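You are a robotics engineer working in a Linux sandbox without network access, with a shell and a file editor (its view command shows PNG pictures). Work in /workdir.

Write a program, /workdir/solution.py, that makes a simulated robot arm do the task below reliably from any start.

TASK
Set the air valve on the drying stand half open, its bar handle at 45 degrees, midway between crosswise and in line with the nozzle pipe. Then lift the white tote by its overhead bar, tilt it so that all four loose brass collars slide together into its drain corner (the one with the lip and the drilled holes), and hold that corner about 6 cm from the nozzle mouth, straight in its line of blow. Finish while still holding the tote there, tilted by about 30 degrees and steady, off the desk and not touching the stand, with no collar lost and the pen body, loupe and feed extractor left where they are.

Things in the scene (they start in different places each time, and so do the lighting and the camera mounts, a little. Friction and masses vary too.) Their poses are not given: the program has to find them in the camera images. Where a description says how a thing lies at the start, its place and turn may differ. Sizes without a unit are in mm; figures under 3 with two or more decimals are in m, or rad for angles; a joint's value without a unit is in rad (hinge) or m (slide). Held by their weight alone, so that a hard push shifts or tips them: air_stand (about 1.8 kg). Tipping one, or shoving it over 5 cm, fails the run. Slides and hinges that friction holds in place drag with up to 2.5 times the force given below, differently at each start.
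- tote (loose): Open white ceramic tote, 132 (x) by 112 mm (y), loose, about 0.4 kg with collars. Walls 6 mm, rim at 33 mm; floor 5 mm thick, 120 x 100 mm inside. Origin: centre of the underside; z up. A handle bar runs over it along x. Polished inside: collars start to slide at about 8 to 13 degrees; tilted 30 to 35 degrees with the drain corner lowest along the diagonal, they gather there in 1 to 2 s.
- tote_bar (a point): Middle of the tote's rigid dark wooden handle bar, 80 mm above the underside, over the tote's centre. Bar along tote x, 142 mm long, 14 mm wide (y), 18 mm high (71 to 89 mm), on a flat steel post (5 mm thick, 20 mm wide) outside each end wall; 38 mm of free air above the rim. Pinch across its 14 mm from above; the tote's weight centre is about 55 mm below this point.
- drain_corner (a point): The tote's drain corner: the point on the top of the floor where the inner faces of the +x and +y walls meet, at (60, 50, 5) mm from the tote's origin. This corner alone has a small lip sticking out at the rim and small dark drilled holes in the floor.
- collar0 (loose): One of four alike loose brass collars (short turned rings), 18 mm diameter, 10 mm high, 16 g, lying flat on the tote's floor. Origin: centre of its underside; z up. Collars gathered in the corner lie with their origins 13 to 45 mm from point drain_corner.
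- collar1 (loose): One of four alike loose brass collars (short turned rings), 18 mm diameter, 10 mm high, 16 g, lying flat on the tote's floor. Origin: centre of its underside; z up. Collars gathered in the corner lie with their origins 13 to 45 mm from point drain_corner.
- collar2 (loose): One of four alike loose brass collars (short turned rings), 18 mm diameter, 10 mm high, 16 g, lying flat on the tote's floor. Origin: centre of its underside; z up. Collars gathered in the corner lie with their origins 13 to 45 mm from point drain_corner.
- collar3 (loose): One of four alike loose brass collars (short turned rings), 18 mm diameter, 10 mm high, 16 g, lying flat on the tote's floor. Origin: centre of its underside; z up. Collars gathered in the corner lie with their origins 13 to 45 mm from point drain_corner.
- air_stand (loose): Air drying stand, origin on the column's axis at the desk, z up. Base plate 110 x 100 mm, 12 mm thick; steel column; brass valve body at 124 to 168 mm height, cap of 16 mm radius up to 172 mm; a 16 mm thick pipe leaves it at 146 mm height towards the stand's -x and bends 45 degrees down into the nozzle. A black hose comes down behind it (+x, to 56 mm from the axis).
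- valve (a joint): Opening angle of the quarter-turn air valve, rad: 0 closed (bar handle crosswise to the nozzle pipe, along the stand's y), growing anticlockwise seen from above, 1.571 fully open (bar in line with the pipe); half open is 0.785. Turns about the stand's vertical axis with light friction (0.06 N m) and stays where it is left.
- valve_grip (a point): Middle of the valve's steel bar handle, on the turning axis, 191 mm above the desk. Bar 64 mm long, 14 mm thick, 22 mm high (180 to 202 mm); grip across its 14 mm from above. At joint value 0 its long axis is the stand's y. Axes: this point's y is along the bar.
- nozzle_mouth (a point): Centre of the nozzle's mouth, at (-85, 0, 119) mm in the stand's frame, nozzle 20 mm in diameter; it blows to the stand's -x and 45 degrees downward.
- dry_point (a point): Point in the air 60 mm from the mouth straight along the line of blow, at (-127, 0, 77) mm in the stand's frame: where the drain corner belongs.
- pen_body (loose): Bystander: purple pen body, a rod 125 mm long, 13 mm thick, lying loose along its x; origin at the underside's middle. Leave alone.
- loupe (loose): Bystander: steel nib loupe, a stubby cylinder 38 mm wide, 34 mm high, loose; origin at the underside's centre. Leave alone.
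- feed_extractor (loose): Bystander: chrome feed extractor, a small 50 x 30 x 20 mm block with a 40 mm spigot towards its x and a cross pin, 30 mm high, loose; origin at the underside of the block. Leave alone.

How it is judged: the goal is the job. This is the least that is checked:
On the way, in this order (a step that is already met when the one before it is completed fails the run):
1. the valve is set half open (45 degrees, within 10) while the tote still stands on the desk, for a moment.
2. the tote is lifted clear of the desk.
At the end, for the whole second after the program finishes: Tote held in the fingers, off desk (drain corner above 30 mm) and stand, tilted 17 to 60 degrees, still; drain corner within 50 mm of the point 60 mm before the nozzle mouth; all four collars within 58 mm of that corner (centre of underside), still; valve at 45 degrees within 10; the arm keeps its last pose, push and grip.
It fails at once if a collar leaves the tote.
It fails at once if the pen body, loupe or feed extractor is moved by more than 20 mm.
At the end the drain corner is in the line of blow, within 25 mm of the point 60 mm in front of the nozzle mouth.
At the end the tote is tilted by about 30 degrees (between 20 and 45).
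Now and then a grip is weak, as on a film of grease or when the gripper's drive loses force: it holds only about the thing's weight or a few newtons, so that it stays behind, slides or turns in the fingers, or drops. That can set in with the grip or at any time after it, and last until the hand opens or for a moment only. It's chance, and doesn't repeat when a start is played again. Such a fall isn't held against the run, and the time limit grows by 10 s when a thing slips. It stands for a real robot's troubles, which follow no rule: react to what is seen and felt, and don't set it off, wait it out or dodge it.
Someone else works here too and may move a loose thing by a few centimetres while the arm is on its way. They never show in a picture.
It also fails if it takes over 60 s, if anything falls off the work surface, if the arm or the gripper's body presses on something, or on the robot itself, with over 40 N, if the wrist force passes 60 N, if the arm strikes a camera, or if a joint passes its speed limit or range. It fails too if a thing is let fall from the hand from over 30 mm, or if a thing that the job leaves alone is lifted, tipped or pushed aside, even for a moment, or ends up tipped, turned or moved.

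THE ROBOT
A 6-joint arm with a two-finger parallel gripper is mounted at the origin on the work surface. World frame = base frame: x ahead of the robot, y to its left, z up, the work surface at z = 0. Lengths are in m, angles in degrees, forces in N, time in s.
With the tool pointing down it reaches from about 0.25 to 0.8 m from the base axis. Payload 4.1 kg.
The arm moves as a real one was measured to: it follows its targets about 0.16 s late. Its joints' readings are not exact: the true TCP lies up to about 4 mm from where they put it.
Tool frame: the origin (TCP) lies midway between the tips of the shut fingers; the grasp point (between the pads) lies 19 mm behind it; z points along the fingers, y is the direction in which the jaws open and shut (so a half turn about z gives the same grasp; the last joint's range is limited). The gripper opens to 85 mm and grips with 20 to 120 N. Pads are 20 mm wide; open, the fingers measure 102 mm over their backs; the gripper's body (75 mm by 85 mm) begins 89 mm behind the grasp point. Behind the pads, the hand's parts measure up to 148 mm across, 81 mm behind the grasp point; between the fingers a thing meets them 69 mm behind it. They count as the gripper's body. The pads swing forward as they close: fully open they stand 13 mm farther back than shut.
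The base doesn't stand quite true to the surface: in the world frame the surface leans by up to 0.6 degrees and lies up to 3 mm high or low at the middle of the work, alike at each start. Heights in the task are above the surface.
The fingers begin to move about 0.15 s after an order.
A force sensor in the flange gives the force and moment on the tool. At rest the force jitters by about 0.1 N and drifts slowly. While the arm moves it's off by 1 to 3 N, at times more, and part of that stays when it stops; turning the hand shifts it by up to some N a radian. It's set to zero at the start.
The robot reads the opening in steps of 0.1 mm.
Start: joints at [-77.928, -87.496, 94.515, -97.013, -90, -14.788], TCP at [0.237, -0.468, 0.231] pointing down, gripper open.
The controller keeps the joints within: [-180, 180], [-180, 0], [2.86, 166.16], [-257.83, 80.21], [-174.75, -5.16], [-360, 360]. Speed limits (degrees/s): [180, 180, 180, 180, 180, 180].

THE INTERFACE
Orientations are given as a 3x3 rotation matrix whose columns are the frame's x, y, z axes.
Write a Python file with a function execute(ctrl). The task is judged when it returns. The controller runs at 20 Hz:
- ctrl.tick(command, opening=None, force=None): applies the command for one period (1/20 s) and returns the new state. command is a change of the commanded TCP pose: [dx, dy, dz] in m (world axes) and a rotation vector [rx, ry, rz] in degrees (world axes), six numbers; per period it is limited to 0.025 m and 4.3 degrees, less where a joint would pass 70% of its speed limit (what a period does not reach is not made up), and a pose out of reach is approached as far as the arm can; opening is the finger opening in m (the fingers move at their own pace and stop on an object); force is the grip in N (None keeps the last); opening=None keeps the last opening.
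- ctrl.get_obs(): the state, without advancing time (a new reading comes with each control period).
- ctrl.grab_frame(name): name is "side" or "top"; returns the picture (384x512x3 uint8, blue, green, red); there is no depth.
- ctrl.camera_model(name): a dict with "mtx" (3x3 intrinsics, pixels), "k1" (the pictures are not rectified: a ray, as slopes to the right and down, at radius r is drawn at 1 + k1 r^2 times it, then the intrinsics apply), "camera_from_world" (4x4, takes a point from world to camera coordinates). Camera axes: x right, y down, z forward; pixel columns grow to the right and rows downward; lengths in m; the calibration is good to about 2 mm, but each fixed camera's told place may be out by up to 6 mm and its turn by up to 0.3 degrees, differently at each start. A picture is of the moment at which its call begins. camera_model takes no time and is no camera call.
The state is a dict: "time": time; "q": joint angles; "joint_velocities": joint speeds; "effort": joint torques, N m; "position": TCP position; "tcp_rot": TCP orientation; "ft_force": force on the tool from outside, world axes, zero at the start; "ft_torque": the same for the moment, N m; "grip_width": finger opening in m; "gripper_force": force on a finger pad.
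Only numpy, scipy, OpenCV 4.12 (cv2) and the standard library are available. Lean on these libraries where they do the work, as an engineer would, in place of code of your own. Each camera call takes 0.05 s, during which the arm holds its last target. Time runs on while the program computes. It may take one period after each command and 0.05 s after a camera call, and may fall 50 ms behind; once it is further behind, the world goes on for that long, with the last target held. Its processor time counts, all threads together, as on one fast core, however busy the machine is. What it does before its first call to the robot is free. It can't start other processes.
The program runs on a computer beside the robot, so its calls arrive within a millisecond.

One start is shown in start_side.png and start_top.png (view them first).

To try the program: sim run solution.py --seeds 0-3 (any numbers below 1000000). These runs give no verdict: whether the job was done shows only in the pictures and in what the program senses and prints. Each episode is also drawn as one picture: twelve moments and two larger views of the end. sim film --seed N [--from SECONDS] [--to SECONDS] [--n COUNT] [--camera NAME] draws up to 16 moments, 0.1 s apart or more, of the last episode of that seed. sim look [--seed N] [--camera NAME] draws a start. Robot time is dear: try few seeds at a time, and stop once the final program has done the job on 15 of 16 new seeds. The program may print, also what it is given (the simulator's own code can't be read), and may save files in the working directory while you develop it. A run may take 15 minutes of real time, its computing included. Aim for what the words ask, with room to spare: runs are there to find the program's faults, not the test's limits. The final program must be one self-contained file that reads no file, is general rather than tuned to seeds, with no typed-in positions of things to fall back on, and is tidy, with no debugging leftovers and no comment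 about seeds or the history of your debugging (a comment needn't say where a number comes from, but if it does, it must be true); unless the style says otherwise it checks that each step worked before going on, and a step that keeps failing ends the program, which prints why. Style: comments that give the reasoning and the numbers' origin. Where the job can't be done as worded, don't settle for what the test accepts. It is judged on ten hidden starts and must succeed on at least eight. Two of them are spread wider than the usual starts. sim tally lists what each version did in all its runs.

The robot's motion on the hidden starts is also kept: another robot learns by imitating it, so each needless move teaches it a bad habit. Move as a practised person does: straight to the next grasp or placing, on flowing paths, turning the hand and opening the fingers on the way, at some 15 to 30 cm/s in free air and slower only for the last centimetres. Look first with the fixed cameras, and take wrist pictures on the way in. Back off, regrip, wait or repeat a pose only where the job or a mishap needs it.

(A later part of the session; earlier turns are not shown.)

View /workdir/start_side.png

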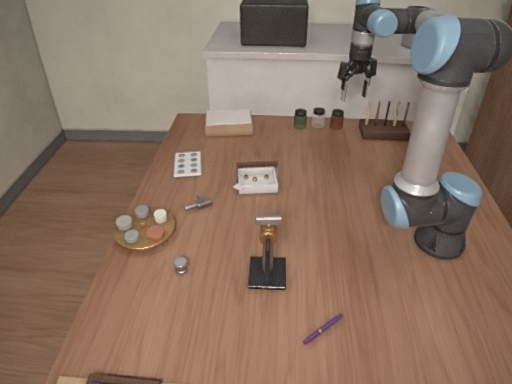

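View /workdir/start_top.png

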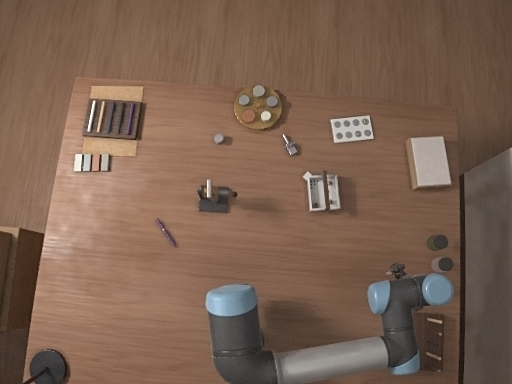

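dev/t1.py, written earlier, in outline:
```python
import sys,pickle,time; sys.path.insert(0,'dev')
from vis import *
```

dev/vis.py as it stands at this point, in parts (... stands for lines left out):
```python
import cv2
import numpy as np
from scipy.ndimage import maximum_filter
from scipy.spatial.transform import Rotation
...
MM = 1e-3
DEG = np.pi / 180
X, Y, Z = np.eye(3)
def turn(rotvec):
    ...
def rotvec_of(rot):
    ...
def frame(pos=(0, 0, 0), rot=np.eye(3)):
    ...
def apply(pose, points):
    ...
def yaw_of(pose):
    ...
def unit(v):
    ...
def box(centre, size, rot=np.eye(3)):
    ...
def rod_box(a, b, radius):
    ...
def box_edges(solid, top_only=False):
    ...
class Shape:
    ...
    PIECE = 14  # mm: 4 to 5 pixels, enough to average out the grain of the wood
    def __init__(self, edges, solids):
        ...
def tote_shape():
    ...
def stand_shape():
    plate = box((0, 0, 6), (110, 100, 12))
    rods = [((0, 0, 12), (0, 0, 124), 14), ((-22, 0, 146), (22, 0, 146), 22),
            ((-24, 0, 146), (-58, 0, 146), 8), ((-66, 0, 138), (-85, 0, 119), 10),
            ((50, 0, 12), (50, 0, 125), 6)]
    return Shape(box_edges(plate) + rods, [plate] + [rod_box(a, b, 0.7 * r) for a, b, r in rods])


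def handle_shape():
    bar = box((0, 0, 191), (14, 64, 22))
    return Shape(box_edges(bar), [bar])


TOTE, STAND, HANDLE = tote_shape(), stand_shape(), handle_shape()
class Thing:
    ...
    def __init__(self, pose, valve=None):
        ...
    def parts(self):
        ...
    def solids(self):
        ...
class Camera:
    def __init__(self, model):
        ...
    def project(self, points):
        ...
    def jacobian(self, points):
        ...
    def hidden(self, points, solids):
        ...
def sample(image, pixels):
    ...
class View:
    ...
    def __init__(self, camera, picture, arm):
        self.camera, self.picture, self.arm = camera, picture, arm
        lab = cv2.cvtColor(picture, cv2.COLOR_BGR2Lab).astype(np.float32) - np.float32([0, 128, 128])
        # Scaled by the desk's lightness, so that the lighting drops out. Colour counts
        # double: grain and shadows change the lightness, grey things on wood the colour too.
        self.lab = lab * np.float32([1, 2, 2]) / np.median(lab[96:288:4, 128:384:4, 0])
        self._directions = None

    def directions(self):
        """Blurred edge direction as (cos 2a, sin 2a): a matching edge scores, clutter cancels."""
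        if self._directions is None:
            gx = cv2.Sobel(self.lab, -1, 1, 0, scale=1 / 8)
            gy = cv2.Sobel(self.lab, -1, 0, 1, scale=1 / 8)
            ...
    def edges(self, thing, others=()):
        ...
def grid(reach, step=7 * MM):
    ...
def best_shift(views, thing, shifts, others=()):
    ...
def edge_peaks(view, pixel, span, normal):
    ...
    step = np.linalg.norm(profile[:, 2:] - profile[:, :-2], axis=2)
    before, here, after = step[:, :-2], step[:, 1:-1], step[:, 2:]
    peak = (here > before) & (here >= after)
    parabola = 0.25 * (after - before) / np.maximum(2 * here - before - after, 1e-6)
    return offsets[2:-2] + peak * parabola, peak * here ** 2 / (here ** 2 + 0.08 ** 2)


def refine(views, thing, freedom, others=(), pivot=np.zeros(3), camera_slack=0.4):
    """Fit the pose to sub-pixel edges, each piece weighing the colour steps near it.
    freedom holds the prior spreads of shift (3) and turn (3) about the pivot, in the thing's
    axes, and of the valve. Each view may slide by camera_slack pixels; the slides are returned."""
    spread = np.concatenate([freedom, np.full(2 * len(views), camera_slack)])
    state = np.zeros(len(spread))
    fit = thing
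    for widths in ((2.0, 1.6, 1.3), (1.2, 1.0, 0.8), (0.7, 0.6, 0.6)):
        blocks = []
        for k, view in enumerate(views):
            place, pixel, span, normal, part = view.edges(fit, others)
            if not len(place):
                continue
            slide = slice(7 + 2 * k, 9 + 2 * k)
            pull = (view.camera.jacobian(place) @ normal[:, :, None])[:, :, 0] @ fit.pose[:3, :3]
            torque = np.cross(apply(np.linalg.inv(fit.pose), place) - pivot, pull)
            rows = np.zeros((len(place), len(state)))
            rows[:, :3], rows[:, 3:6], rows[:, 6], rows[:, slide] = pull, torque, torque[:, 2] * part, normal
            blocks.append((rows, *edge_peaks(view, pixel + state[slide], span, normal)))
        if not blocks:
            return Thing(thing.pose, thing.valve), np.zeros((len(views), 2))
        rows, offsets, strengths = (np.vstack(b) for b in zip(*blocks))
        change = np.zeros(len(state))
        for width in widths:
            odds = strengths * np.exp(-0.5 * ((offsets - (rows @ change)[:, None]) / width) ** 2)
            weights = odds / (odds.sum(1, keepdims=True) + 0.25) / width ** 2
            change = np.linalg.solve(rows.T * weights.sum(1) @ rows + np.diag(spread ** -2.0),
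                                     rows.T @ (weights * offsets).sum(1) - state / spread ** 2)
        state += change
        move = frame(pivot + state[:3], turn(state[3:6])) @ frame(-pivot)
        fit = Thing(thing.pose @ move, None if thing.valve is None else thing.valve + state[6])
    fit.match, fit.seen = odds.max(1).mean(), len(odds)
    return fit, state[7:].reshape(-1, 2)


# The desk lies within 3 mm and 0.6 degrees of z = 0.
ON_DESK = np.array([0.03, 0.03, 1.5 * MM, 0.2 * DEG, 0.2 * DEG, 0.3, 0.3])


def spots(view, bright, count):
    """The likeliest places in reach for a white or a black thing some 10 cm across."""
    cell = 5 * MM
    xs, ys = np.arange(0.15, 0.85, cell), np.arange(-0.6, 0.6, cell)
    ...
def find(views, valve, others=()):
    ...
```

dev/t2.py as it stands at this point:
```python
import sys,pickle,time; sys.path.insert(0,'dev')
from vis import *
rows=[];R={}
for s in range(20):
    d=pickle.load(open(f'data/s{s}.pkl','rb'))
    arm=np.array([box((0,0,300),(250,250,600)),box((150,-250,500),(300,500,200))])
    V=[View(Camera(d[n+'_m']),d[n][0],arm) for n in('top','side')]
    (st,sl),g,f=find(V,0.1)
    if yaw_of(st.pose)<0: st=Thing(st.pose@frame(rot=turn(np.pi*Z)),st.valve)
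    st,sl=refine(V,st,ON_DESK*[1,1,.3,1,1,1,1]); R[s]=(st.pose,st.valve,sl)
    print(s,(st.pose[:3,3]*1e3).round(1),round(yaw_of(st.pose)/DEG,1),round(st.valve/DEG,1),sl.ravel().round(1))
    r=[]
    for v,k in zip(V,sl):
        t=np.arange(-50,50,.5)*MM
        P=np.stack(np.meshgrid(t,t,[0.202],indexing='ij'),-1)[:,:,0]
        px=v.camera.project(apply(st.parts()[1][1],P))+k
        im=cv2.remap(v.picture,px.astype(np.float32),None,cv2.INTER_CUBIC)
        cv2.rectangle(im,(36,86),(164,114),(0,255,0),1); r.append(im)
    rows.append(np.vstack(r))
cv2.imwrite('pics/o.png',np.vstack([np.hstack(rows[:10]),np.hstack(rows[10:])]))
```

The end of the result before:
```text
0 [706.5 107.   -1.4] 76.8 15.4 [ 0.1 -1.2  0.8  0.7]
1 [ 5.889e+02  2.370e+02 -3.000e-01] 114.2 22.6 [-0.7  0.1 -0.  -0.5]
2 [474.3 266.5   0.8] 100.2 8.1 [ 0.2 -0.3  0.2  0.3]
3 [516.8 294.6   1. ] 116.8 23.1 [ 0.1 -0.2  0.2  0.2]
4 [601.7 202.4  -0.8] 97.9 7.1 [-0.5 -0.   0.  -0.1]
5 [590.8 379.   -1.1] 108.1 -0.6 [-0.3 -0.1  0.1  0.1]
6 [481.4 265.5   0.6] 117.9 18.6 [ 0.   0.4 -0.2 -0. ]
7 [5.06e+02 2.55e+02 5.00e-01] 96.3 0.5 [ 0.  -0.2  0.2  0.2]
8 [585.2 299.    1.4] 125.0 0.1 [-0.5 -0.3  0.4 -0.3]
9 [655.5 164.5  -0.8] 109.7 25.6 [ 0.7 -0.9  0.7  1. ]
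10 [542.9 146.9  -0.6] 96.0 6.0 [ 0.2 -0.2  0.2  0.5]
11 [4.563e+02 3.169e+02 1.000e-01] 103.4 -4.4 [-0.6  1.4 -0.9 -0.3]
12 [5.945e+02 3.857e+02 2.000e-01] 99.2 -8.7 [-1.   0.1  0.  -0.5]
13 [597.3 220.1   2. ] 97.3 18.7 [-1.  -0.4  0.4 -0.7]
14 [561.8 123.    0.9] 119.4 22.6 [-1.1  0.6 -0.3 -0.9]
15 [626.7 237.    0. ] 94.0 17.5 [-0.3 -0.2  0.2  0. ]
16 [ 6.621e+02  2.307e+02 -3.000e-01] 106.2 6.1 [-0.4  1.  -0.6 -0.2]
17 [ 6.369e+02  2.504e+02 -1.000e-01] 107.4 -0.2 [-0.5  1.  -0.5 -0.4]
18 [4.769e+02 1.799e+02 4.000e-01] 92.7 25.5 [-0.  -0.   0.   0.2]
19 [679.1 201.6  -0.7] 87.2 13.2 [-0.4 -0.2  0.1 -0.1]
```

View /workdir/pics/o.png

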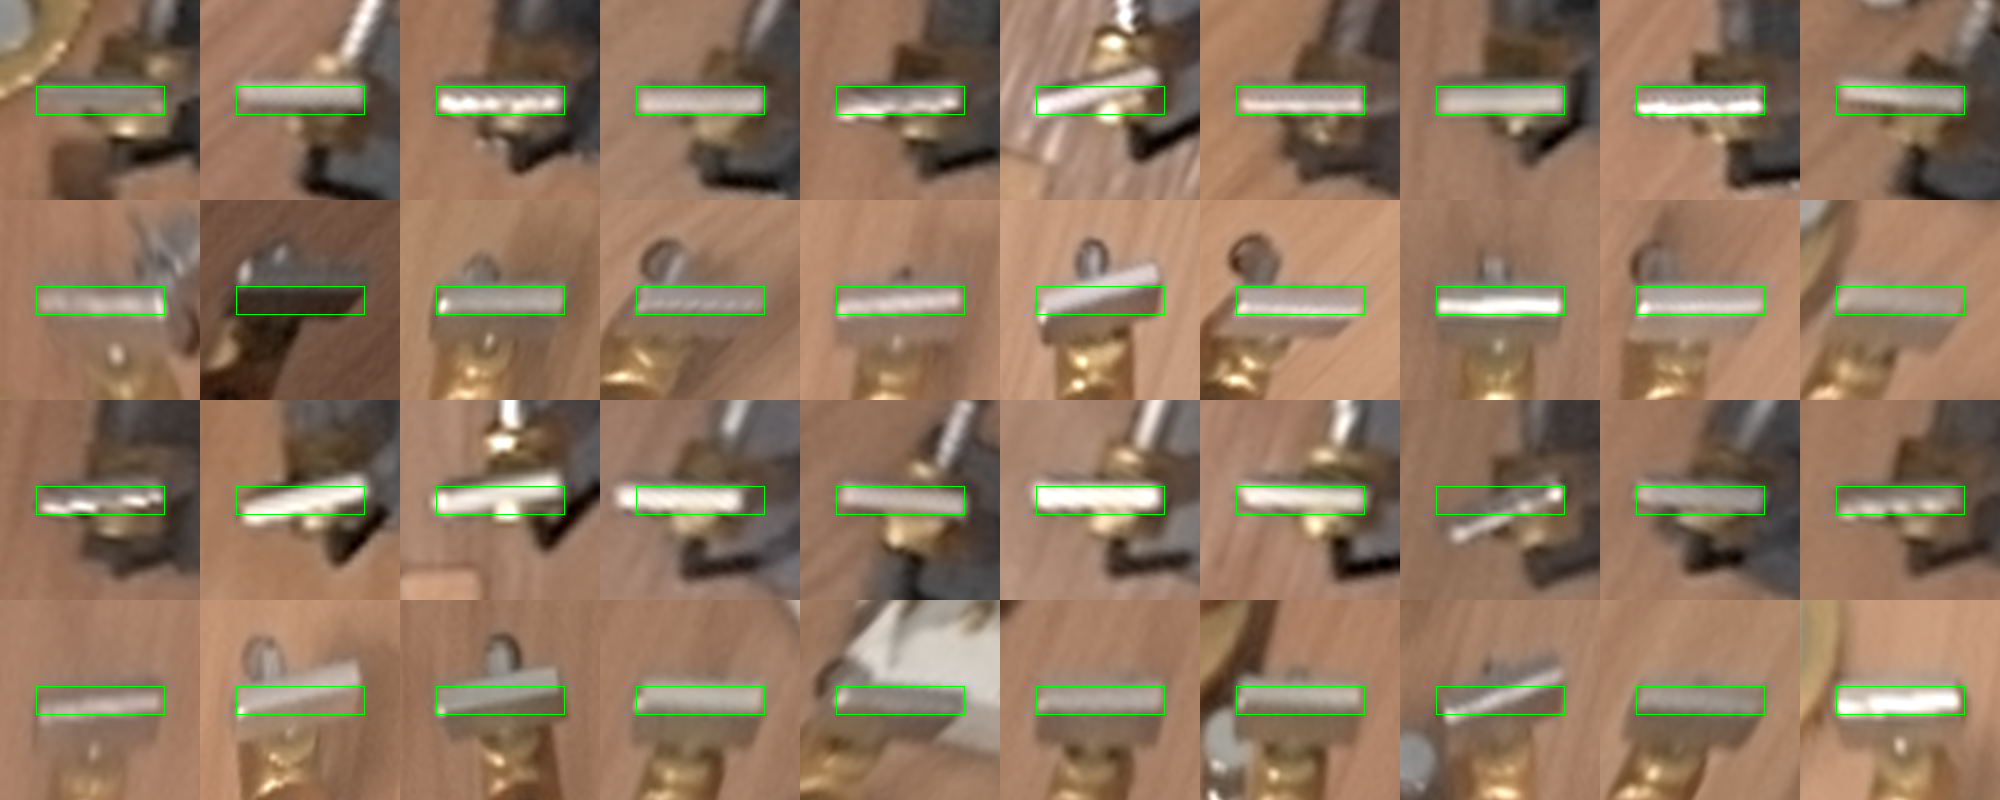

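```bash
cd /workdir; python3 - <<'E'
s=open('dev/vis.py').read()
a=s.index('def refine(')
s=s[:a]+'''def best_slide(normal, offsets, strengths):
    """The image shift, up to 3 pixels, that puts the most edge pieces on colour steps."""
    ticks = np.arange(-4.5, 4.6, 0.25)
    table = np.log(0.25 + (strengths[:, None] * np.exp(-(offsets[:, None] - ticks[:, None]) ** 2)).sum(2))
    slides = grid(3, 0.5)[:, :2]
    index = np.rint((slides @ normal.T - ticks[0]) / 0.25).astype(int)
    return slides[table[np.arange(len(normal)), index].sum(1).argmax()]


def refine(views, thing, freedom, others=(), pivot=np.zeros(3)):
    """Fit the pose to sub-pixel edges, each piece weighing the colour steps near it.
    freedom holds the prior spreads of shift (3) and turn (3) about the pivot, in the thing's
    axes, and of the valve. Each view may slide a little, as the cameras' told poses disagree."""
    spread = np.concatenate([freedom, np.full(2 * len(views), 0.4)])
    state = np.zeros(len(spread))
    fit = thing
    for stage, widths in enumerate(((1.2, 1.1, 1.0), (0.9, 0.8, 0.8, 0.7), (0.7, 0.6, 0.6))):
        blocks, change = [], np.zeros(len(state))
        for k, view in enumerate(views):
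            place, pixel, span, normal, part = view.edges(fit, others)
            if len(place) < 8:
                continue
            slide = slice(7 + 2 * k, 9 + 2 * k)
            pull = (view.camera.jacobian(place) @ normal[:, :, None])[:, :, 0] @ fit.pose[:3, :3]
            torque = np.cross(apply(np.linalg.inv(fit.pose), place) - pivot, pull)
            rows = np.zeros((len(place), len(state)))
            rows[:, :3], rows[:, 3:6], rows[:, 6], rows[:, slide] = pull, torque, torque[:, 2] * part, normal
            peaks = edge_peaks(view, pixel + state[slide], span, normal)
            if stage == 0:
                change[slide] = best_slide(normal, *peaks)
            blocks.append((rows, *peaks))
        if not blocks:
            return Thing(thing.pose, thing.valve)
        rows, offsets, strengths = (np.vstack(b) for b in zip(*blocks))
        for width in widths:
            odds = strengths * np.exp(-0.5 * ((offsets - (rows @ change)[:, None]) / width) ** 2)
            weights = odds / (odds.sum(1, keepdims=True) + 0.25) / width ** 2
            change = np.linalg.solve(rows.T * weights.sum(1) @ rows + np.diag(spread ** -2.0),
                                     rows.T @ (weights * offsets).sum(1) - state / spread ** 2)
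        state += change
        move = frame(pivot + state[:3], turn(state[3:6])) @ frame(-pivot)
        fit = Thing(thing.pose @ move, None if thing.valve is None else thing.valve + state[6])
    fit.match, fit.seen, fit.slides = odds.max(1).mean(), len(odds), state[7:].reshape(-1, 2)
    return fit


ON_DESK = np.array([0.03, 0.03, 0.5 * MM, 0.1 * DEG, 0.1 * DEG, 0.3, 0.05])


def read_valve(views, stand):
    """Scan the handle's angle: its long edges must lie along edges in the pictures."""
    angles = np.arange(-10, 101, 2) * DEG
    ends = np.array([(x, y, 202) for x in (-7, 7) for y in range(-28, 29, 7)]) * MM
    rots = stand.pose[:3, :3] @ Rotation.from_rotvec(np.outer(angles, Z)).as_matrix()
    place = ends @ rots.transpose(0, 2, 1) + stand.pose[:3, 3]
    score = np.zeros(len(angles))
    for view, slide in zip(views, stand.slides):
        if view.camera.hidden(place[::8].reshape(-1, 3), view.arm).mean() > 0.3:
            continue
        pixel = view.camera.project(place)
        along = unit(view.camera.project(place + MM * rots[:, None, :, 1]) - pixel)
        found = sample(view.directions(), pixel + slide)
        score += (found[..., 0] * (along[..., 1] ** 2 - along[..., 0] ** 2) - found[..., 1] * 2 * along.prod(2)).mean(1)
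    return angles[score.argmax()], score.max()


def spots(view, bright, count):
    """The likeliest places in reach for a white or a black thing some 10 cm across."""
    cell = 5 * MM
    xs, ys = np.arange(0.15, 0.85, cell), np.arange(-0.6, 0.6, cell)
    plane = np.stack(np.meshgrid(xs, ys, [0.02], indexing="ij"), -1)[:, :, 0]
    lab = sample(view.lab, view.camera.project(plane))
    desk = np.median(lab[::3, ::3].reshape(-1, 3), axis=0)
    warmth = lab[..., 1:] @ desk[1:] / (desk[1:] @ desk[1:])  # 1 on wood, near 0 on grey
    light = lab[..., 0] / desk[0]
    evidence = np.clip(1.6 - 2 * warmth, 0, 1) * np.clip(3 * (light - 0.9 if bright else 1.1 - light), 0, 1)
    density = cv2.GaussianBlur(evidence, (0, 0), 0.035 / cell)
    radius = np.linalg.norm(plane[..., :2], axis=2)
    peaks = (density == maximum_filter(density, 15)) & (radius > 0.25) & (radius < 0.85) & (density > 0.1)
    places = plane[peaks] * (1, 1, 0)
    free = ~view.camera.hidden(places, view.arm)
    o=np.argsort(-density[peaks][free])[:count]
    view.dbg=[(p[:2].round(2).tolist(),round(float(d),2)) for p,d in zip(places[free][o],density[peaks][free][o])]
    return places[free][o]


def right_way_round(view, thing):
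    if thing.valve is None:
        marks, sign = np.array([(72, 62, 33), (76, 60, 33), (70, 66, 33)]) * MM, 1
    else:
        marks, sign = np.array([(-85, 0, 121), (-82, 0, 124), (-79, 0, 127)]) * MM, -1
    pixel = view.camera.project(apply(thing.pose, np.array([marks, marks * (-1, -1, 1)]))) + thing.slides[0]
    lab = sample(view.lab, pixel).mean(1)
    here, opposite = sign * lab[:, 0] - np.linalg.norm(lab[:, 1:], axis=1)
    return here - opposite


def find(views, valve, others=()):
    guesses = []
    for place in spots(views[0], valve is None, 3):
        guesses += [max((best_shift(views, Thing(frame(place, turn(a * DEG * Z)), valve), grid(0.035), others)
                    for a in range(0, 180, 12)),key=lambda g:g[0])]
    th=max(guesses,key=lambda g:g[0])[1]
    th=refine(views,th,ON_DESK,others)
    m=right_way_round(views[0],th)
    if m<0: th.pose=th.pose@frame(rot=turn(np.pi*Z))
    v=None
    if valve is not None: v=read_valve(views,th); th.valve=v[0]
    th=refine(views,th,ON_DESK,others)
    return th,(views[0].dbg,[round(float(g[0]),2) for g in guesses],'flip %.2f'%m, v and (round(v[0]/DEG),round(float(v[1]),2)))
'''
open('dev/vis.py','w').write(s)
E
cat > dev/t2.py <<'E'
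import sys,pickle,time; sys.path.insert(0,'dev')
from vis import *
np.set_printoptions(suppress=True)
rows=[];R={}
for s in range(20):
    d=pickle.load(open(f'data/s{s}.pkl','rb'))
    arm=np.array([box((0,0,300),(250,250,600)),box((150,-250,500),(300,500,200))])
    t=time.process_time()
    V=[View(Camera(d[n+'_m']),d[n][0],arm) for n in('top','side')]
    st,g=find(V,0.2); sl=st.slides; t=time.process_time()-t
    to,g2=find(V,None,[st])
    print(s,round(t,2),(st.pose[:3,3]*1e3).round(1),round(yaw_of(st.pose)/DEG,1),round(st.valve/DEG,1),sl.ravel().round(1),round(st.match,2),g)
    print('      ',(to.pose[:3,3]*1e3).round(1),round(yaw_of(to.pose)/DEG,1),to.slides.ravel().round(1),round(to.match,2),g2)
    r=[]
    for v,k in zip(V,sl):
        t=np.arange(-50,50,.5)*MM
        P=np.stack(np.meshgrid(t,t,[0.202],indexing='ij'),-1)[:,:,0]
        px=v.camera.project(apply(st.parts()[1][1],P))+k
        im=cv2.remap(v.picture,px.astype(np.float32),None,cv2.INTER_CUBIC)
        cv2.rectangle(im,(36,86),(164,114),(0,255,0),1); r.append(im)
    rows.append(np.vstack(r))
cv2.imwrite('pics/o.png',np.vstack([np.hstack(rows[:10]),np.hstack(rows[10:])]))
E
OMP_NUM_THREADS=1 python3 dev/t2.py
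```

View /workdir/pics/o.png

```text
0 0.63 [706.6 107.4  -0.6] 77.0 12.3 [ 0.1 -1.1  0.8  0.8] 0.46 ([([0.7, 0.11], 0.68), ([0.53, -0.11], 0.21), ([0.74, -0.15], 0.18)], [0.29, 0.1, 0.05], 'flip 0.36', (12, 0.82))
       [ 503.6 -122.5   -0.1] 5.8 [ 0.  -0.7  0.6  0.3] 0.59 ([([0.51, -0.13], 0.5), ([0.85, 0.09], 0.21), ([0.78, 0.21], 0.11)], [0.37, 0.11, 0.07], 'flip 1.15', None)
1 0.33 [588.7 237.7   0.2] 114.7 21.6 [-0.7  0.3 -0.1 -0.4] 0.4 ([([0.57, 0.24], 0.69), ([0.59, -0.31], 0.27), ([0.45, 0.41], 0.14)], [0.28, 0.11, 0.06], 'flip 0.71', (22, 0.79))
       [ 565.2 -304.1    0.2] -1.2 [-0.4  0.6 -0.5 -0.7] 0.6 ([([0.56, -0.28], 0.52), ([0.85, -0.05], 0.26), ([0.76, -0.14], 0.16)], [0.44, 0.17, 0.08], 'flip 1.02', None)
2 0.31 [474.6 265.6   0.1] 100.2 11.1 [ 0.  -0.3  0.3  0.1] 0.55 ([([0.47, 0.26], 0.63), ([0.56, -0.22], 0.33), ([0.73, -0.14], 0.14)], [0.31, 0.16, 0.07], 'flip 1.04', (10, 1.04))
       [ 554.3 -248.9   -0.3] -55.8 [ 0.3  0.2 -0.2  0.4] 0.59 ([([0.55, -0.26], 0.48), ([0.85, -0.05], 0.27), ([0.51, 0.3], 0.11)], [0.36, 0.14, 0.13], 'flip -0.86', None)
3 0.32 [517.7 292.6   0.1] 116.8 23.7 [ 0.1 -0.2  0.2  0. ] 0.46 ([([0.51, 0.29], 0.66), ([0.46, -0.31], 0.19), ([0.51, -0.32], 0.19)], [0.34, 0.13, 0.12], 'flip 1.10', (24, 0.9))
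       [ 477.  -317.     0.3] -28.5 [-0.3 -0.2  0.1 -0.5] 0.57 ([([0.49, -0.33], 0.45), ([0.85, 0.0], 0.3)], [0.34, 0.13], 'flip -0.80', None)
4 0.33 [601.9 202.3  -0.1] 97.8 12.1 [-0.3 -0.   0.1  0.1] 0.5 ([([0.6, 0.2], 0.67), ([0.57, -0.15], 0.31), ([0.73, -0.17], 0.16)], [0.34, 0.15, 0.08], 'flip 1.11', (14, 1.09))
       [ 549.5 -155.4    0.2] -26.2 [-0.5  0.1 -0.1 -0.5] 0.53 ([([0.55, -0.17], 0.42), ([0.85, -0.02], 0.16)], [0.33, 0.13], 'flip -0.65', None)
5 0.33 [590.5 379.5  -0. ] 108.2 31.9 [-0.2 -0.2  0.1  0.2] 0.52 ([([0.58, 0.37], 0.59), ([0.5, -0.31], 0.23), ([0.73, -0.17], 0.15)], [0.33, 0.14, 0.09], 'flip 1.07', (26, 0.72))
       [ 477.  -295.8   -0.2] -58.8 [ 0.1  0.3 -0.3  0.2] 0.58 ([([0.47, -0.3], 0.51), ([0.85, 0.04], 0.22), ([0.79, 0.13], 0.14)], [0.36, 0.15, 0.07], 'flip -0.85', None)
6 0.32 [481.7 264.7   0.2] 117.7 19.1 [-0.   0.4 -0.2 -0.1] 0.58 ([([0.47, 0.26], 0.61), ([0.5, -0.13], 0.21), ([0.76, -0.18], 0.11)], [0.37, 0.15, 0.07], 'flip 0.88', (20, 1.06))
       [ 524.9 -130.3   -0.1] -11.5 [-0.  -0.   0.   0.1] 0.6 ([([0.54, -0.13], 0.52), ([0.85, -0.03], 0.23), ([0.51, 0.31], 0.11)], [0.36, 0.13, 0.13], 'flip -0.80', None)
7 0.32 [506.3 253.7  -0.1] 96.2 1.2 [ 0.  -0.2  0.2  0.2] 0.56 ([([0.5, 0.24], 0.64), ([0.64, -0.18], 0.19), ([0.76, -0.15], 0.13)], [0.38, 0.11, 0.08], 'flip 1.05', (2, 1.21))
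       [ 598.6 -192.2   -0.1] 28.6 [ 0.1 -0.1  0.1  0.2] 0.55 ([([0.6, -0.19], 0.52), ([0.72, 0.18], 0.12), ([0.54, 0.29], 0.11)], [0.37, 0.05, 0.18], 'flip 1.08', None)
8 0.33 [586.5 297.1   0.6] 125.1 1.8 [-0.8 -0.2  0.4 -0.5] 0.47 ([([0.58, 0.3], 0.69), ([0.6, -0.3], 0.21), ([0.75, -0.16], 0.11)], [0.29, 0.09, 0.06], 'flip 0.92', (4, 1.09))
       [ 559.9 -293.6    0.5] -16.9 [-0.5 -0.3  0.4 -0.8] 0.58 ([([0.57, -0.3], 0.5), ([0.85, -0.05], 0.22), ([0.74, -0.15], 0.14)], [0.35, 0.1, 0.08], 'flip -0.98', None)
9 0.33 [656.  164.6  -0.6] 109.9 30.3 [ 0.6 -0.8  0.7  0.9] 0.48 ([([0.65, 0.16], 0.7), ([0.48, -0.26], 0.23), ([0.56, -0.22], 0.23)], [0.3, 0.11, 0.1], 'flip 0.81', (30, 0.7))
       [ 518.6 -222.5   -0.9] 28.2 [ 0.8 -0.6  0.3  1.3] 0.59 ([([0.51, -0.22], 0.54), ([0.85, 0.04], 0.26), ([0.76, 0.15], 0.16)], [0.31, 0.13, 0.08], 'flip 1.19', None)
10 0.3 [542.7 150.1  -0.1] 96.0 10.6 [ 0.1 -0.1  0.2  0.2] 0.45 ([([0.54, 0.14], 0.62), ([0.58, -0.29], 0.28), ([0.77, -0.2], 0.16)], [0.29, 0.09, 0.07], 'flip 0.73', (10, 0.79))
       [ 548.9 -295.2   -0.5] 29.9 [ 0.4 -0.1  0.   0.7] 0.54 ([([0.55, -0.3], 0.53), ([0.85, -0.01], 0.2)], [0.33, 0.13], 'flip 1.09', None)
11 0.23 [456.1 316.5  -0.3] 103.2 9.5 [-0.5  1.4 -0.9 -0.3] 0.47 ([([0.44, 0.31], 0.63), ([0.48, -0.09], 0.27)], [0.23, 0.12], 'flip 1.06', (10, 0.91))
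       [ 479.3 -110.     0.1] -39.8 [-0.6  1.3 -1.1 -0.6] 0.55 ([([0.47, -0.12], 0.51), ([0.85, 0.03], 0.25), ([0.61, 0.6], 0.14)], [0.3, 0.11, 0.2], 'flip -0.47', None)
12 0.33 [594.7 385.5   0.4] 99.3 16.1 [-0.9  0.2  0.  -0.4] 0.49 ([([0.58, 0.39], 0.63), ([0.57, -0.22], 0.24), ([0.42, 0.35], 0.2)], [0.33, 0.15, 0.09], 'flip 0.97', (14, 0.73))
       [ 537.8 -203.5    0.5] -23.7 [-0.7  0.5 -0.3 -0.9] 0.6 ([([0.53, -0.2], 0.55), ([0.64, 0.43], 0.15), ([0.85, 0.02], 0.15)], [0.34, 0.08, 0.15], 'flip -1.19', None)
13 0.32 [599.2 219.3   0.8] 97.1 23.7 [-1.  -1.   0.9 -0.6] 0.41 ([([0.6, 0.22], 0.53), ([0.58, -0.07], 0.2), ([0.42, 0.39], 0.11)], [0.27, 0.12, 0.08], 'flip 0.51', (26, 0.87))
       [542.2 -88.1   0.7] -30.2 [-1.2 -1.8  1.6 -1.2] 0.59 ([([0.55, -0.1], 0.53), ([0.85, -0.03], 0.16), ([0.78, 0.13], 0.14)], [0.28, 0.14, 0.07], 'flip -1.26', None)
14 0.33 [562.4 122.7   0.8] 119.6 20.2 [-1.1  0.6 -0.3 -0.9] 0.49 ([([0.54, 0.12], 0.63), ([0.62, -0.15], 0.21), ([0.58, -0.19], 0.21)], [0.31, 0.12, 0.11], 'flip 0.79', (18, 0.88))
       [ 593.  -159.6    0.4] 40.1 [-0.5  0.5 -0.4 -0.8] 0.61 ([([0.58, -0.14], 0.57), ([0.85, -0.05], 0.27), ([0.81, 0.21], 0.15)], [0.38, 0.13, 0.06], 'flip 1.19', None)
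15 0.34 [627.3 236.8   0.2] 93.9 22.3 [-0.3 -0.2  0.3  0.1] 0.52 ([([0.61, 0.23], 0.46), ([0.46, -0.2], 0.21), ([0.43, 0.33], 0.1)], [0.33, 0.11, 0.06], 'flip 0.82', (24, 0.89))
       [ 422.4 -199.9   -0. ] -14.1 [-0.2 -0.4  0.4 -0.1] 0.62 ([([0.42, -0.2], 0.48), ([0.74, 0.18], 0.17), ([0.85, -0.03], 0.17)], [0.39, 0.07, 0.13], 'flip -1.04', None)
16 0.32 [662.1 230.3  -0.1] 106.2 4.9 [-0.4  1.1 -0.7 -0.2] 0.54 ([([0.64, 0.23], 0.65), ([0.55, -0.39], 0.29), ([0.41, 0.34], 0.14)], [0.32, 0.11, 0.08], 'flip 1.06', (4, 0.82))
       [ 516.2 -396.2   -0.1] 35.8 [-0.1  0.9 -0.9 -0.1] 0.55 ([([0.5, -0.39], 0.56), ([0.85, 0.07], 0.18), ([0.74, 0.1], 0.14)], [0.35, 0.14, 0.11], 'flip 0.90', None)
17 0.34 [636.9 251.1   0.3] 107.4 23.2 [-0.7  1.  -0.6 -0.5] 0.49 ([([0.63, 0.25], 0.63), ([0.41, -0.29], 0.19), ([0.42, -0.25], 0.19)], [0.31, 0.09, 0.09], 'flip 0.86', (24, 0.86))
       [ 414.4 -267.7    1.1] 4.9 [-1.1  0.9 -0.7 -1.8] 0.58 ([([0.41, -0.27], 0.51), ([0.15, 0.6], 0.3), ([0.81, -0.05], 0.16)], [0.33, 0.17, 0.1], 'flip 0.98', None)
18 0.31 [477.1 180.5   0. ] 92.9 36.0 [-0.1  0.1  0.   0. ] 0.53 ([([0.47, 0.17], 0.64), ([0.54, -0.26], 0.25), ([0.75, -0.2], 0.16)], [0.35, 0.15, 0.09], 'flip 0.93', (34, 0.67))
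       [ 517.7 -265.9   -0.3] -17.6 [ 0.1 -0.  -0.   0.4] 0.6 ([([0.52, -0.28], 0.48), ([0.85, -0.06], 0.14), ([0.81, 0.16], 0.13)], [0.35, 0.12, 0.07], 'flip -0.97', None)
19 0.32 [678.9 201.1  -0.1] 87.0 15.1 [-0.2 -0.2  0.1  0.1] 0.5 ([([0.67, 0.2], 0.63), ([0.54, -0.28], 0.26), ([0.78, -0.12], 0.17)], [0.34, 0.15, 0.04], 'flip 0.90', (18, 1.1))
       [ 517.4 -275.4    0.1] -20.7 [-0.3 -0.2  0.2 -0.3] 0.57 ([([0.52, -0.28], 0.46), ([0.85, 0.0], 0.21)], [0.35, 0.12], 'flip -0.81', None)
```

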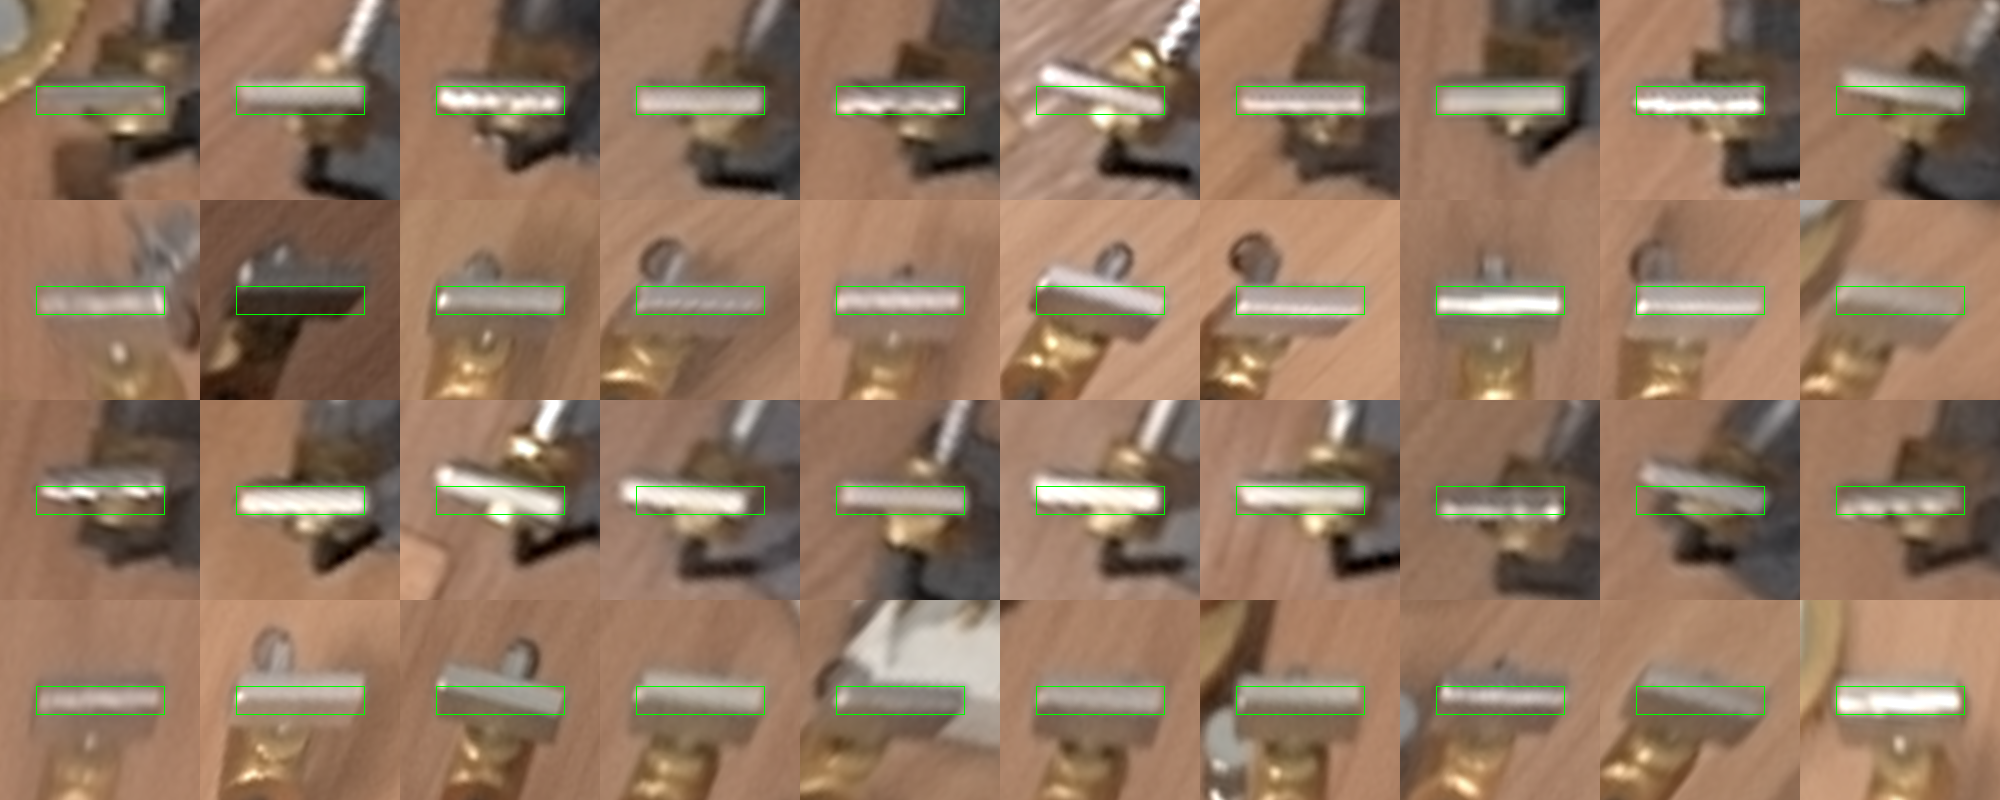

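```bash
cd /workdir; cat > dev/t3.py <<'E'
import sys,pickle,time; sys.path.insert(0,'dev')
from vis import *
from t1 import overlay
ims=[]
for s in map(int,sys.argv[1:]):
    d=pickle.load(open(f'data/s{s}.pkl','rb'))
    arm=np.array([box((0,0,300),(250,250,600)),box((150,-250,500),(300,500,200))])
    V=[View(Camera(d[n+'_m']),d[n][0],arm) for n in('top','side')]
    st,g=find(V,0.2); sl=st.slides
    ims.append(np.vstack([overlay(V[0],st,sl[0],h=27,sc=8),overlay(V[1],st,sl[1])]))
cv2.imwrite('pics/o.png',np.vstack([np.hstack(ims[:3]),np.hstack(ims[3:])]))
E
python3 dev/t3.py 5 12 18 1 13 10
```

View /workdir/pics/o.png

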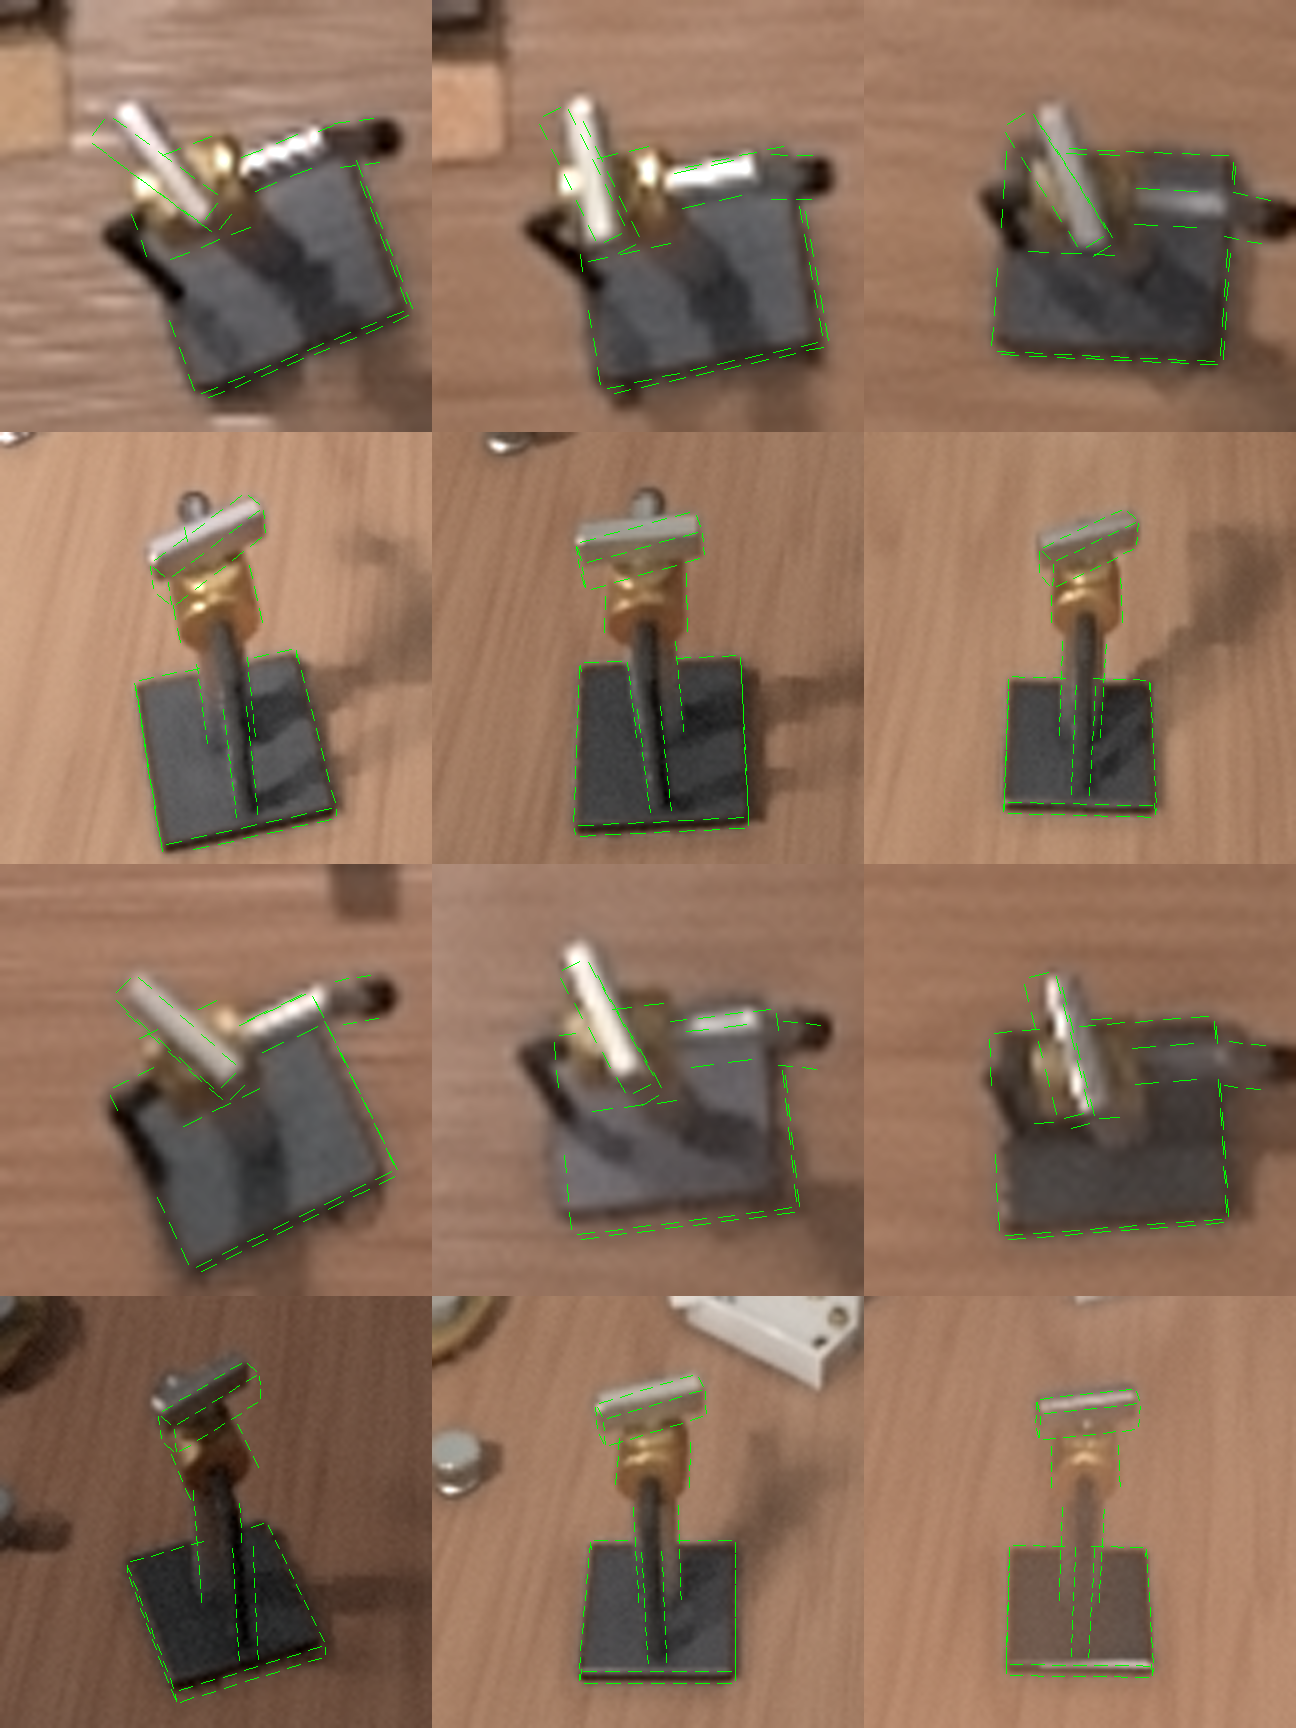

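```bash
cd /workdir; cat > dev/t4.py <<'E'
import sys,pickle,time; sys.path.insert(0,'dev')
import vis
from vis import *
D=[]
for s in range(20):
    d=pickle.load(open(f'data/s{s}.pkl','rb'))
    arm=np.array([box((0,0,300),(250,250,600))])
    V=[View(Camera(d[n+'_m']),d[n][0],arm) for n in('top','side')]
    D.append((V,find(V,0.2)[0]))
P=dict(px=0,col=14,bl=22,br=22,pr=8,bend=58,nr=10,hx=50,hr=6,lx=0,ly=0,hw=14,hz=0)
def mk(p):
    plate = box((p['px'], 0, 6), (110, 100, 12))
    rods = [((0, 0, 12), (0, 0, 124), p['col']), ((-p['bl'], 0, 146), (p['bl'], 0, 146), p['br']),
            ((-24, 0, 146), (-p['bend'], 0, 146), p['pr']), ((-66, 0, 138), (-85, 0, 119), p['nr']),
            ((p['hx'], 0, 12), (p['hx'], 0, 125), p['hr'])]
    vis.STAND=Shape(box_edges(plate) + rods, [plate] + [rod_box(a, b, 0.7 * r) for a, b, r in rods])
    bar = box((0, 0, 191+p['hz']), (p['hw'], 64, 22)); vis.HANDLE=Shape(box_edges(bar), [bar])
def ev(p):
    mk(p); m=[]
    for V,st in D:
        T=st.pose.copy(); T[:3,:3]=turn([p['lx']*DEG,p['ly']*DEG,0])@turn(yaw_of(T)*Z)
        f=refine(V,Thing(T,st.valve),ON_DESK); f.valve=read_valve(V,f)[0]; m.append(refine(V,f,ON_DESK).match)
    return np.mean(m)
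for k,vals in [('px',(-2,0,2,3,4,5,6,8,10)),('lx',(-.6,-.3,0,.3,.6,1)),('ly',(-.6,-.3,0,.3,.6)),('col',(11,12,13,14,15,16)),('br',(18,20,22)),('pr',(7,8,9)),('nr',(8,9,10)),('hx',(46,48,50,52)),('hr',(5,6,7)),('hw',(12,14,16)),('hz',(-2,0,2)),('px',(0,2,3,4,5,6,8))]:
    r=[ev({**P,k:v}) for v in vals]; P[k]=vals[int(np.argmax(r))]; print(k,dict(zip(vals,np.round(r,3).tolist())))
E
OMP_NUM_THREADS=1 python3 dev/t4.py
```

```text
px {-2: 0.484, 0: 0.494, 2: 0.513, 3: 0.521, 4: 0.527, 5: 0.525, 6: 0.523, 8: 0.512, 10: 0.498}
lx {-0.6: 0.513, -0.3: 0.521, 0: 0.527, 0.3: 0.526, 0.6: 0.527, 1: 0.522}
ly {-0.6: 0.507, -0.3: 0.519, 0: 0.527, 0.3: 0.529, 0.6: 0.53}
col {11: 0.512, 12: 0.519, 13: 0.527, 14: 0.53, 15: 0.523, 16: 0.512}
br {18: 0.515, 20: 0.524, 22: 0.53}
pr {7: 0.528, 8: 0.53, 9: 0.528}
nr {8: 0.53, 9: 0.533, 10: 0.53}
hx {46: 0.532, 48: 0.531, 50: 0.533, 52: 0.529}
hr {5: 0.534, 6: 0.533, 7: 0.527}
hw {12: 0.541, 14: 0.534, 16: 0.524}
hz {-2: 0.54, 0: 0.541, 2: 0.54}
px {0: 0.53, 2: 0.543, 3: 0.544, 4: 0.541, 5: 0.536, 6: 0.533, 8: 0.517}
```

```bash
cd /workdir; python3 - <<'E'
s=open('dev/vis.py').read()
s=s.replace("box((0, 0, 6), (110","box((4, 0, 6), (110").replace("(-85, 0, 119), 10)","(-85, 0, 119), 9)").replace("(14, 64, 22)","(12, 64, 22)").replace("for x in (-7, 7)","for x in (-6, 6)")
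s=s.replace("0.1 * DEG, 0.1 * DEG","0.2 * DEG, 0.2 * DEG")
s=s.replace("self._directions = None\n","""self._directions = None
        self.raw=self.lab
        if CFG['mode']:
            g=np.log(picture.astype(np.float32)+20)
            wl,wc=CFG['wl'],CFG['wc']
            self.lab=cv2.transform(g,np.array([[.2*wl,.5*wl,.3*wl],[-wc,0,wc],[-.5*wc,wc,-.5*wc]]))
""",1).replace("0.08 ** 2","CFG['g0'] ** 2").replace("MM = 1e-3","MM = 1e-3\nCFG=dict(mode=0,g0=.08,wl=1,wc=1)").replace("lab = sample(view.lab,","lab = sample(view.raw,")
open('dev/vis.py','w').write(s)
E
cat > dev/t5.py <<'E'
import sys,pickle,time; sys.path.insert(0,'dev')
import vis
from vis import *
np.set_printoptions(suppress=True,linewidth=200)
for c in [dict(mode=0,g0=.08),dict(mode=0,g0=.14),dict(mode=1,g0=.08,wl=1,wc=1.5),dict(mode=1,g0=.14,wl=1,wc=1.5),dict(mode=1,g0=.14,wl=1,wc=3),dict(mode=1,g0=.2,wl=1,wc=2)]:
  CFG.update(c);E=[];A=[]
  for s in range(20):
    d=pickle.load(open(f'data/s{s}.pkl','rb'))
    arm=np.array([box((0,0,300),(250,250,600))])
    V=[View(Camera(d[n+'_m']),d[n][0],arm) for n in('top','side')]
    st,g=find(V,0.2); to,_=find(V,None,[st])
    one=[]
    for i in (0,1):
        f=Thing(st.pose@frame((.003,.002,0),turn(3*DEG*Z)),st.valve); f=refine(V[i:i+1],f,ON_DESK); f.valve=read_valve(V[i:i+1],f)[0]; one.append(refine(V[i:i+1],f,ON_DESK))
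    E.append([np.linalg.norm(st.slides-to.slides),(yaw_of(one[0].pose)-yaw_of(one[1].pose))/DEG,(one[0].valve-one[1].valve)/DEG,st.valve/DEG])
  E=np.array(E);print(c,np.sqrt((E**2).mean(0)).round(2));print(E.T.round(1))
E
OMP_NUM_THREADS=1 python3 dev/t5.py
```

```text
{'mode': 0, 'g0': 0.08} [ 0.62  0.98  2.19 15.74]
[[ 0.4  1.1  0.8  0.5  0.4  0.6  0.4  0.3  0.5  0.5  0.3  0.4  0.6  1.3  0.7  0.4  0.6  0.9  0.3  0.3]
 [-0.3 -1.9  0.2  0.   0.  -2.9 -0.3 -0.3  0.8 -1.1  0.  -1.4 -1.   0.8 -0.1  0.8  0.1  0.5 -0.1  0.1]
 [ 1.4 -0.6 -0.3  1.7  3.2  0.3  1.7  1.1  1.8 -1.2 -4.5 -0.6 -0.2  0.4 -3.6 -2.   2.  -0.7 -1.1  5.2]
 [15.7 20.4  9.9 21.7  7.7 17.  17.8  1.5 -1.3 22.8 14.6  9.7  2.6 18.4 18.8 17.7  3.3 22.4 22.6 13.7]]
{'mode': 0, 'g0': 0.14} [ 0.99  1.08  1.89 15.86]
[[ 0.6  1.   0.7  0.6  0.5  0.6  0.4  0.2  0.5  0.6  0.2  0.5  0.6  3.7  0.6  0.4  0.5  1.   0.2  0.3]
 [-0.7 -2.5  0.4  0.2  0.1 -3.   0.1 -0.1  1.1 -0.9  0.1 -1.7 -1.   0.6 -0.2  0.8  0.4  0.4 -0.   0.4]
 [ 3.  -0.   0.3  1.2  0.6  0.   1.2  1.9  2.9 -2.2 -2.2 -0.7 -0.1  0.5 -3.1 -2.4  1.  -0.1 -0.2  4.5]
 [13.2 21.3  9.7 21.9 10.5 16.8 18.   1.8  0.  22.6 15.8  9.5  2.1 18.4 18.5 17.6  3.6 22.4 22.8 15.2]]
{'mode': 1, 'g0': 0.08, 'wl': 1, 'wc': 1.5} [ 0.6   1.03  2.9  16.08]
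[[ 0.4  1.2  0.8  0.5  0.5  0.6  0.2  0.4  0.4  0.7  0.4  0.7  0.7  0.5  0.7  0.3  0.5  0.9  0.7  0.3]
 [-1.  -3.1  0.1 -0.3  0.5 -1.4  0.2 -0.9  0.9 -1.4 -0.1 -1.1 -1.1 -0.2  0.7  0.9 -0.7  0.3 -0.4  0.2]
 [ 8.2  0.3 -1.4  2.  -0.1 -1.6  3.6  2.1  2.5 -1.6 -3.7 -0.9  0.6  1.3 -5.4 -1.8  2.4  0.8  0.2  3.1]
 [16.3 21.2  9.5 21.7 14.7 16.5 17.6  2.3  1.  22.  14.8 10.7  2.7 18.3 16.9 18.1  3.7 22.6 22.5 17. ]]
{'mode': 1, 'g0': 0.14, 'wl': 1, 'wc': 1.5} [ 0.57  0.95  2.73 16.11]
[[ 0.4  1.   0.7  0.5  0.5  0.6  0.2  0.3  0.4  0.7  0.4  0.6  0.8  0.5  0.6  0.3  0.5  0.9  0.3  0.3]
 [-0.8 -2.5  0.1 -0.4  0.5 -1.9  0.3 -0.8  0.8 -1.3 -0.2 -1.2 -1.2  0.1  0.3 -0.1 -0.7  0.1 -0.5  0.3]
 [ 7.7  0.9 -1.5  1.6 -0.2 -1.2  3.4  3.5  2.6 -1.7 -1.6 -1.2  0.6  1.  -4.2 -0.1  2.5  2.3 -0.1  3.8]
 [16.1 20.9  9.7 21.9 15.  16.7 17.6  2.   1.  21.5 15.6  9.9  2.9 18.3 16.7 18.1  4.1 23.  22.8 16.8]]
{'mode': 1, 'g0': 0.14, 'wl': 1, 'wc': 3} [ 0.72  1.64  3.67 16.3 ]
[[ 0.5  0.7  0.8  0.5  0.6  0.7  0.3  0.9  0.5  0.9  0.7  0.9  1.   0.8  0.6  0.4  0.6  1.1  0.8  0.4]
 [-3.   0.3  0.4 -0.2  0.3 -1.5  0.  -0.   1.5 -1.2 -1.9 -1.7 -1.9 -3.  -0.2 -1.9 -0.6 -1.5 -0.3 -3.6]
 [ 7.1 -2.5 -0.6  2.1 -2.5  0.3  4.   1.1  2.1 -2.8  4.3  1.4  2.9  3.3 -6.2  1.1  2.6  4.2  0.7  8.3]
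 [13.2 22.7  9.6 21.6 16.  17.2 17.6  3.3  0.9 21.  14.7  9.5  3.1 17.2 16.6 19.1  3.7 23.1 22.5 21.1]]
{'mode': 1, 'g0': 0.2, 'wl': 1, 'wc': 2} [ 0.55  1.07  2.5  16.38]
[[ 0.4  0.8  0.7  0.5  0.5  0.6  0.2  0.3  0.4  0.8  0.4  0.6  0.8  0.5  0.5  0.3  0.5  0.8  0.4  0.3]
 [-2.4 -0.4  0.1 -0.6  0.4 -1.8  0.6 -0.4  1.  -1.3  0.1 -1.4 -1.3 -0.5 -0.4 -2.1 -0.6  0.2 -0.7  0.2]
 [ 6.5 -2.3 -1.5  2.3 -0.8 -0.8  3.5  2.3  2.3 -1.9  1.1 -0.9  0.9  0.1 -3.7  1.   2.6  2.6  0.2  3.3]
 [15.5 21.9  9.7 22.  15.1 16.8 17.7  3.2  1.3 21.2 15.  10.2  3.  18.4 16.5 18.8  4.4 23.9 22.7 19.2]]
```

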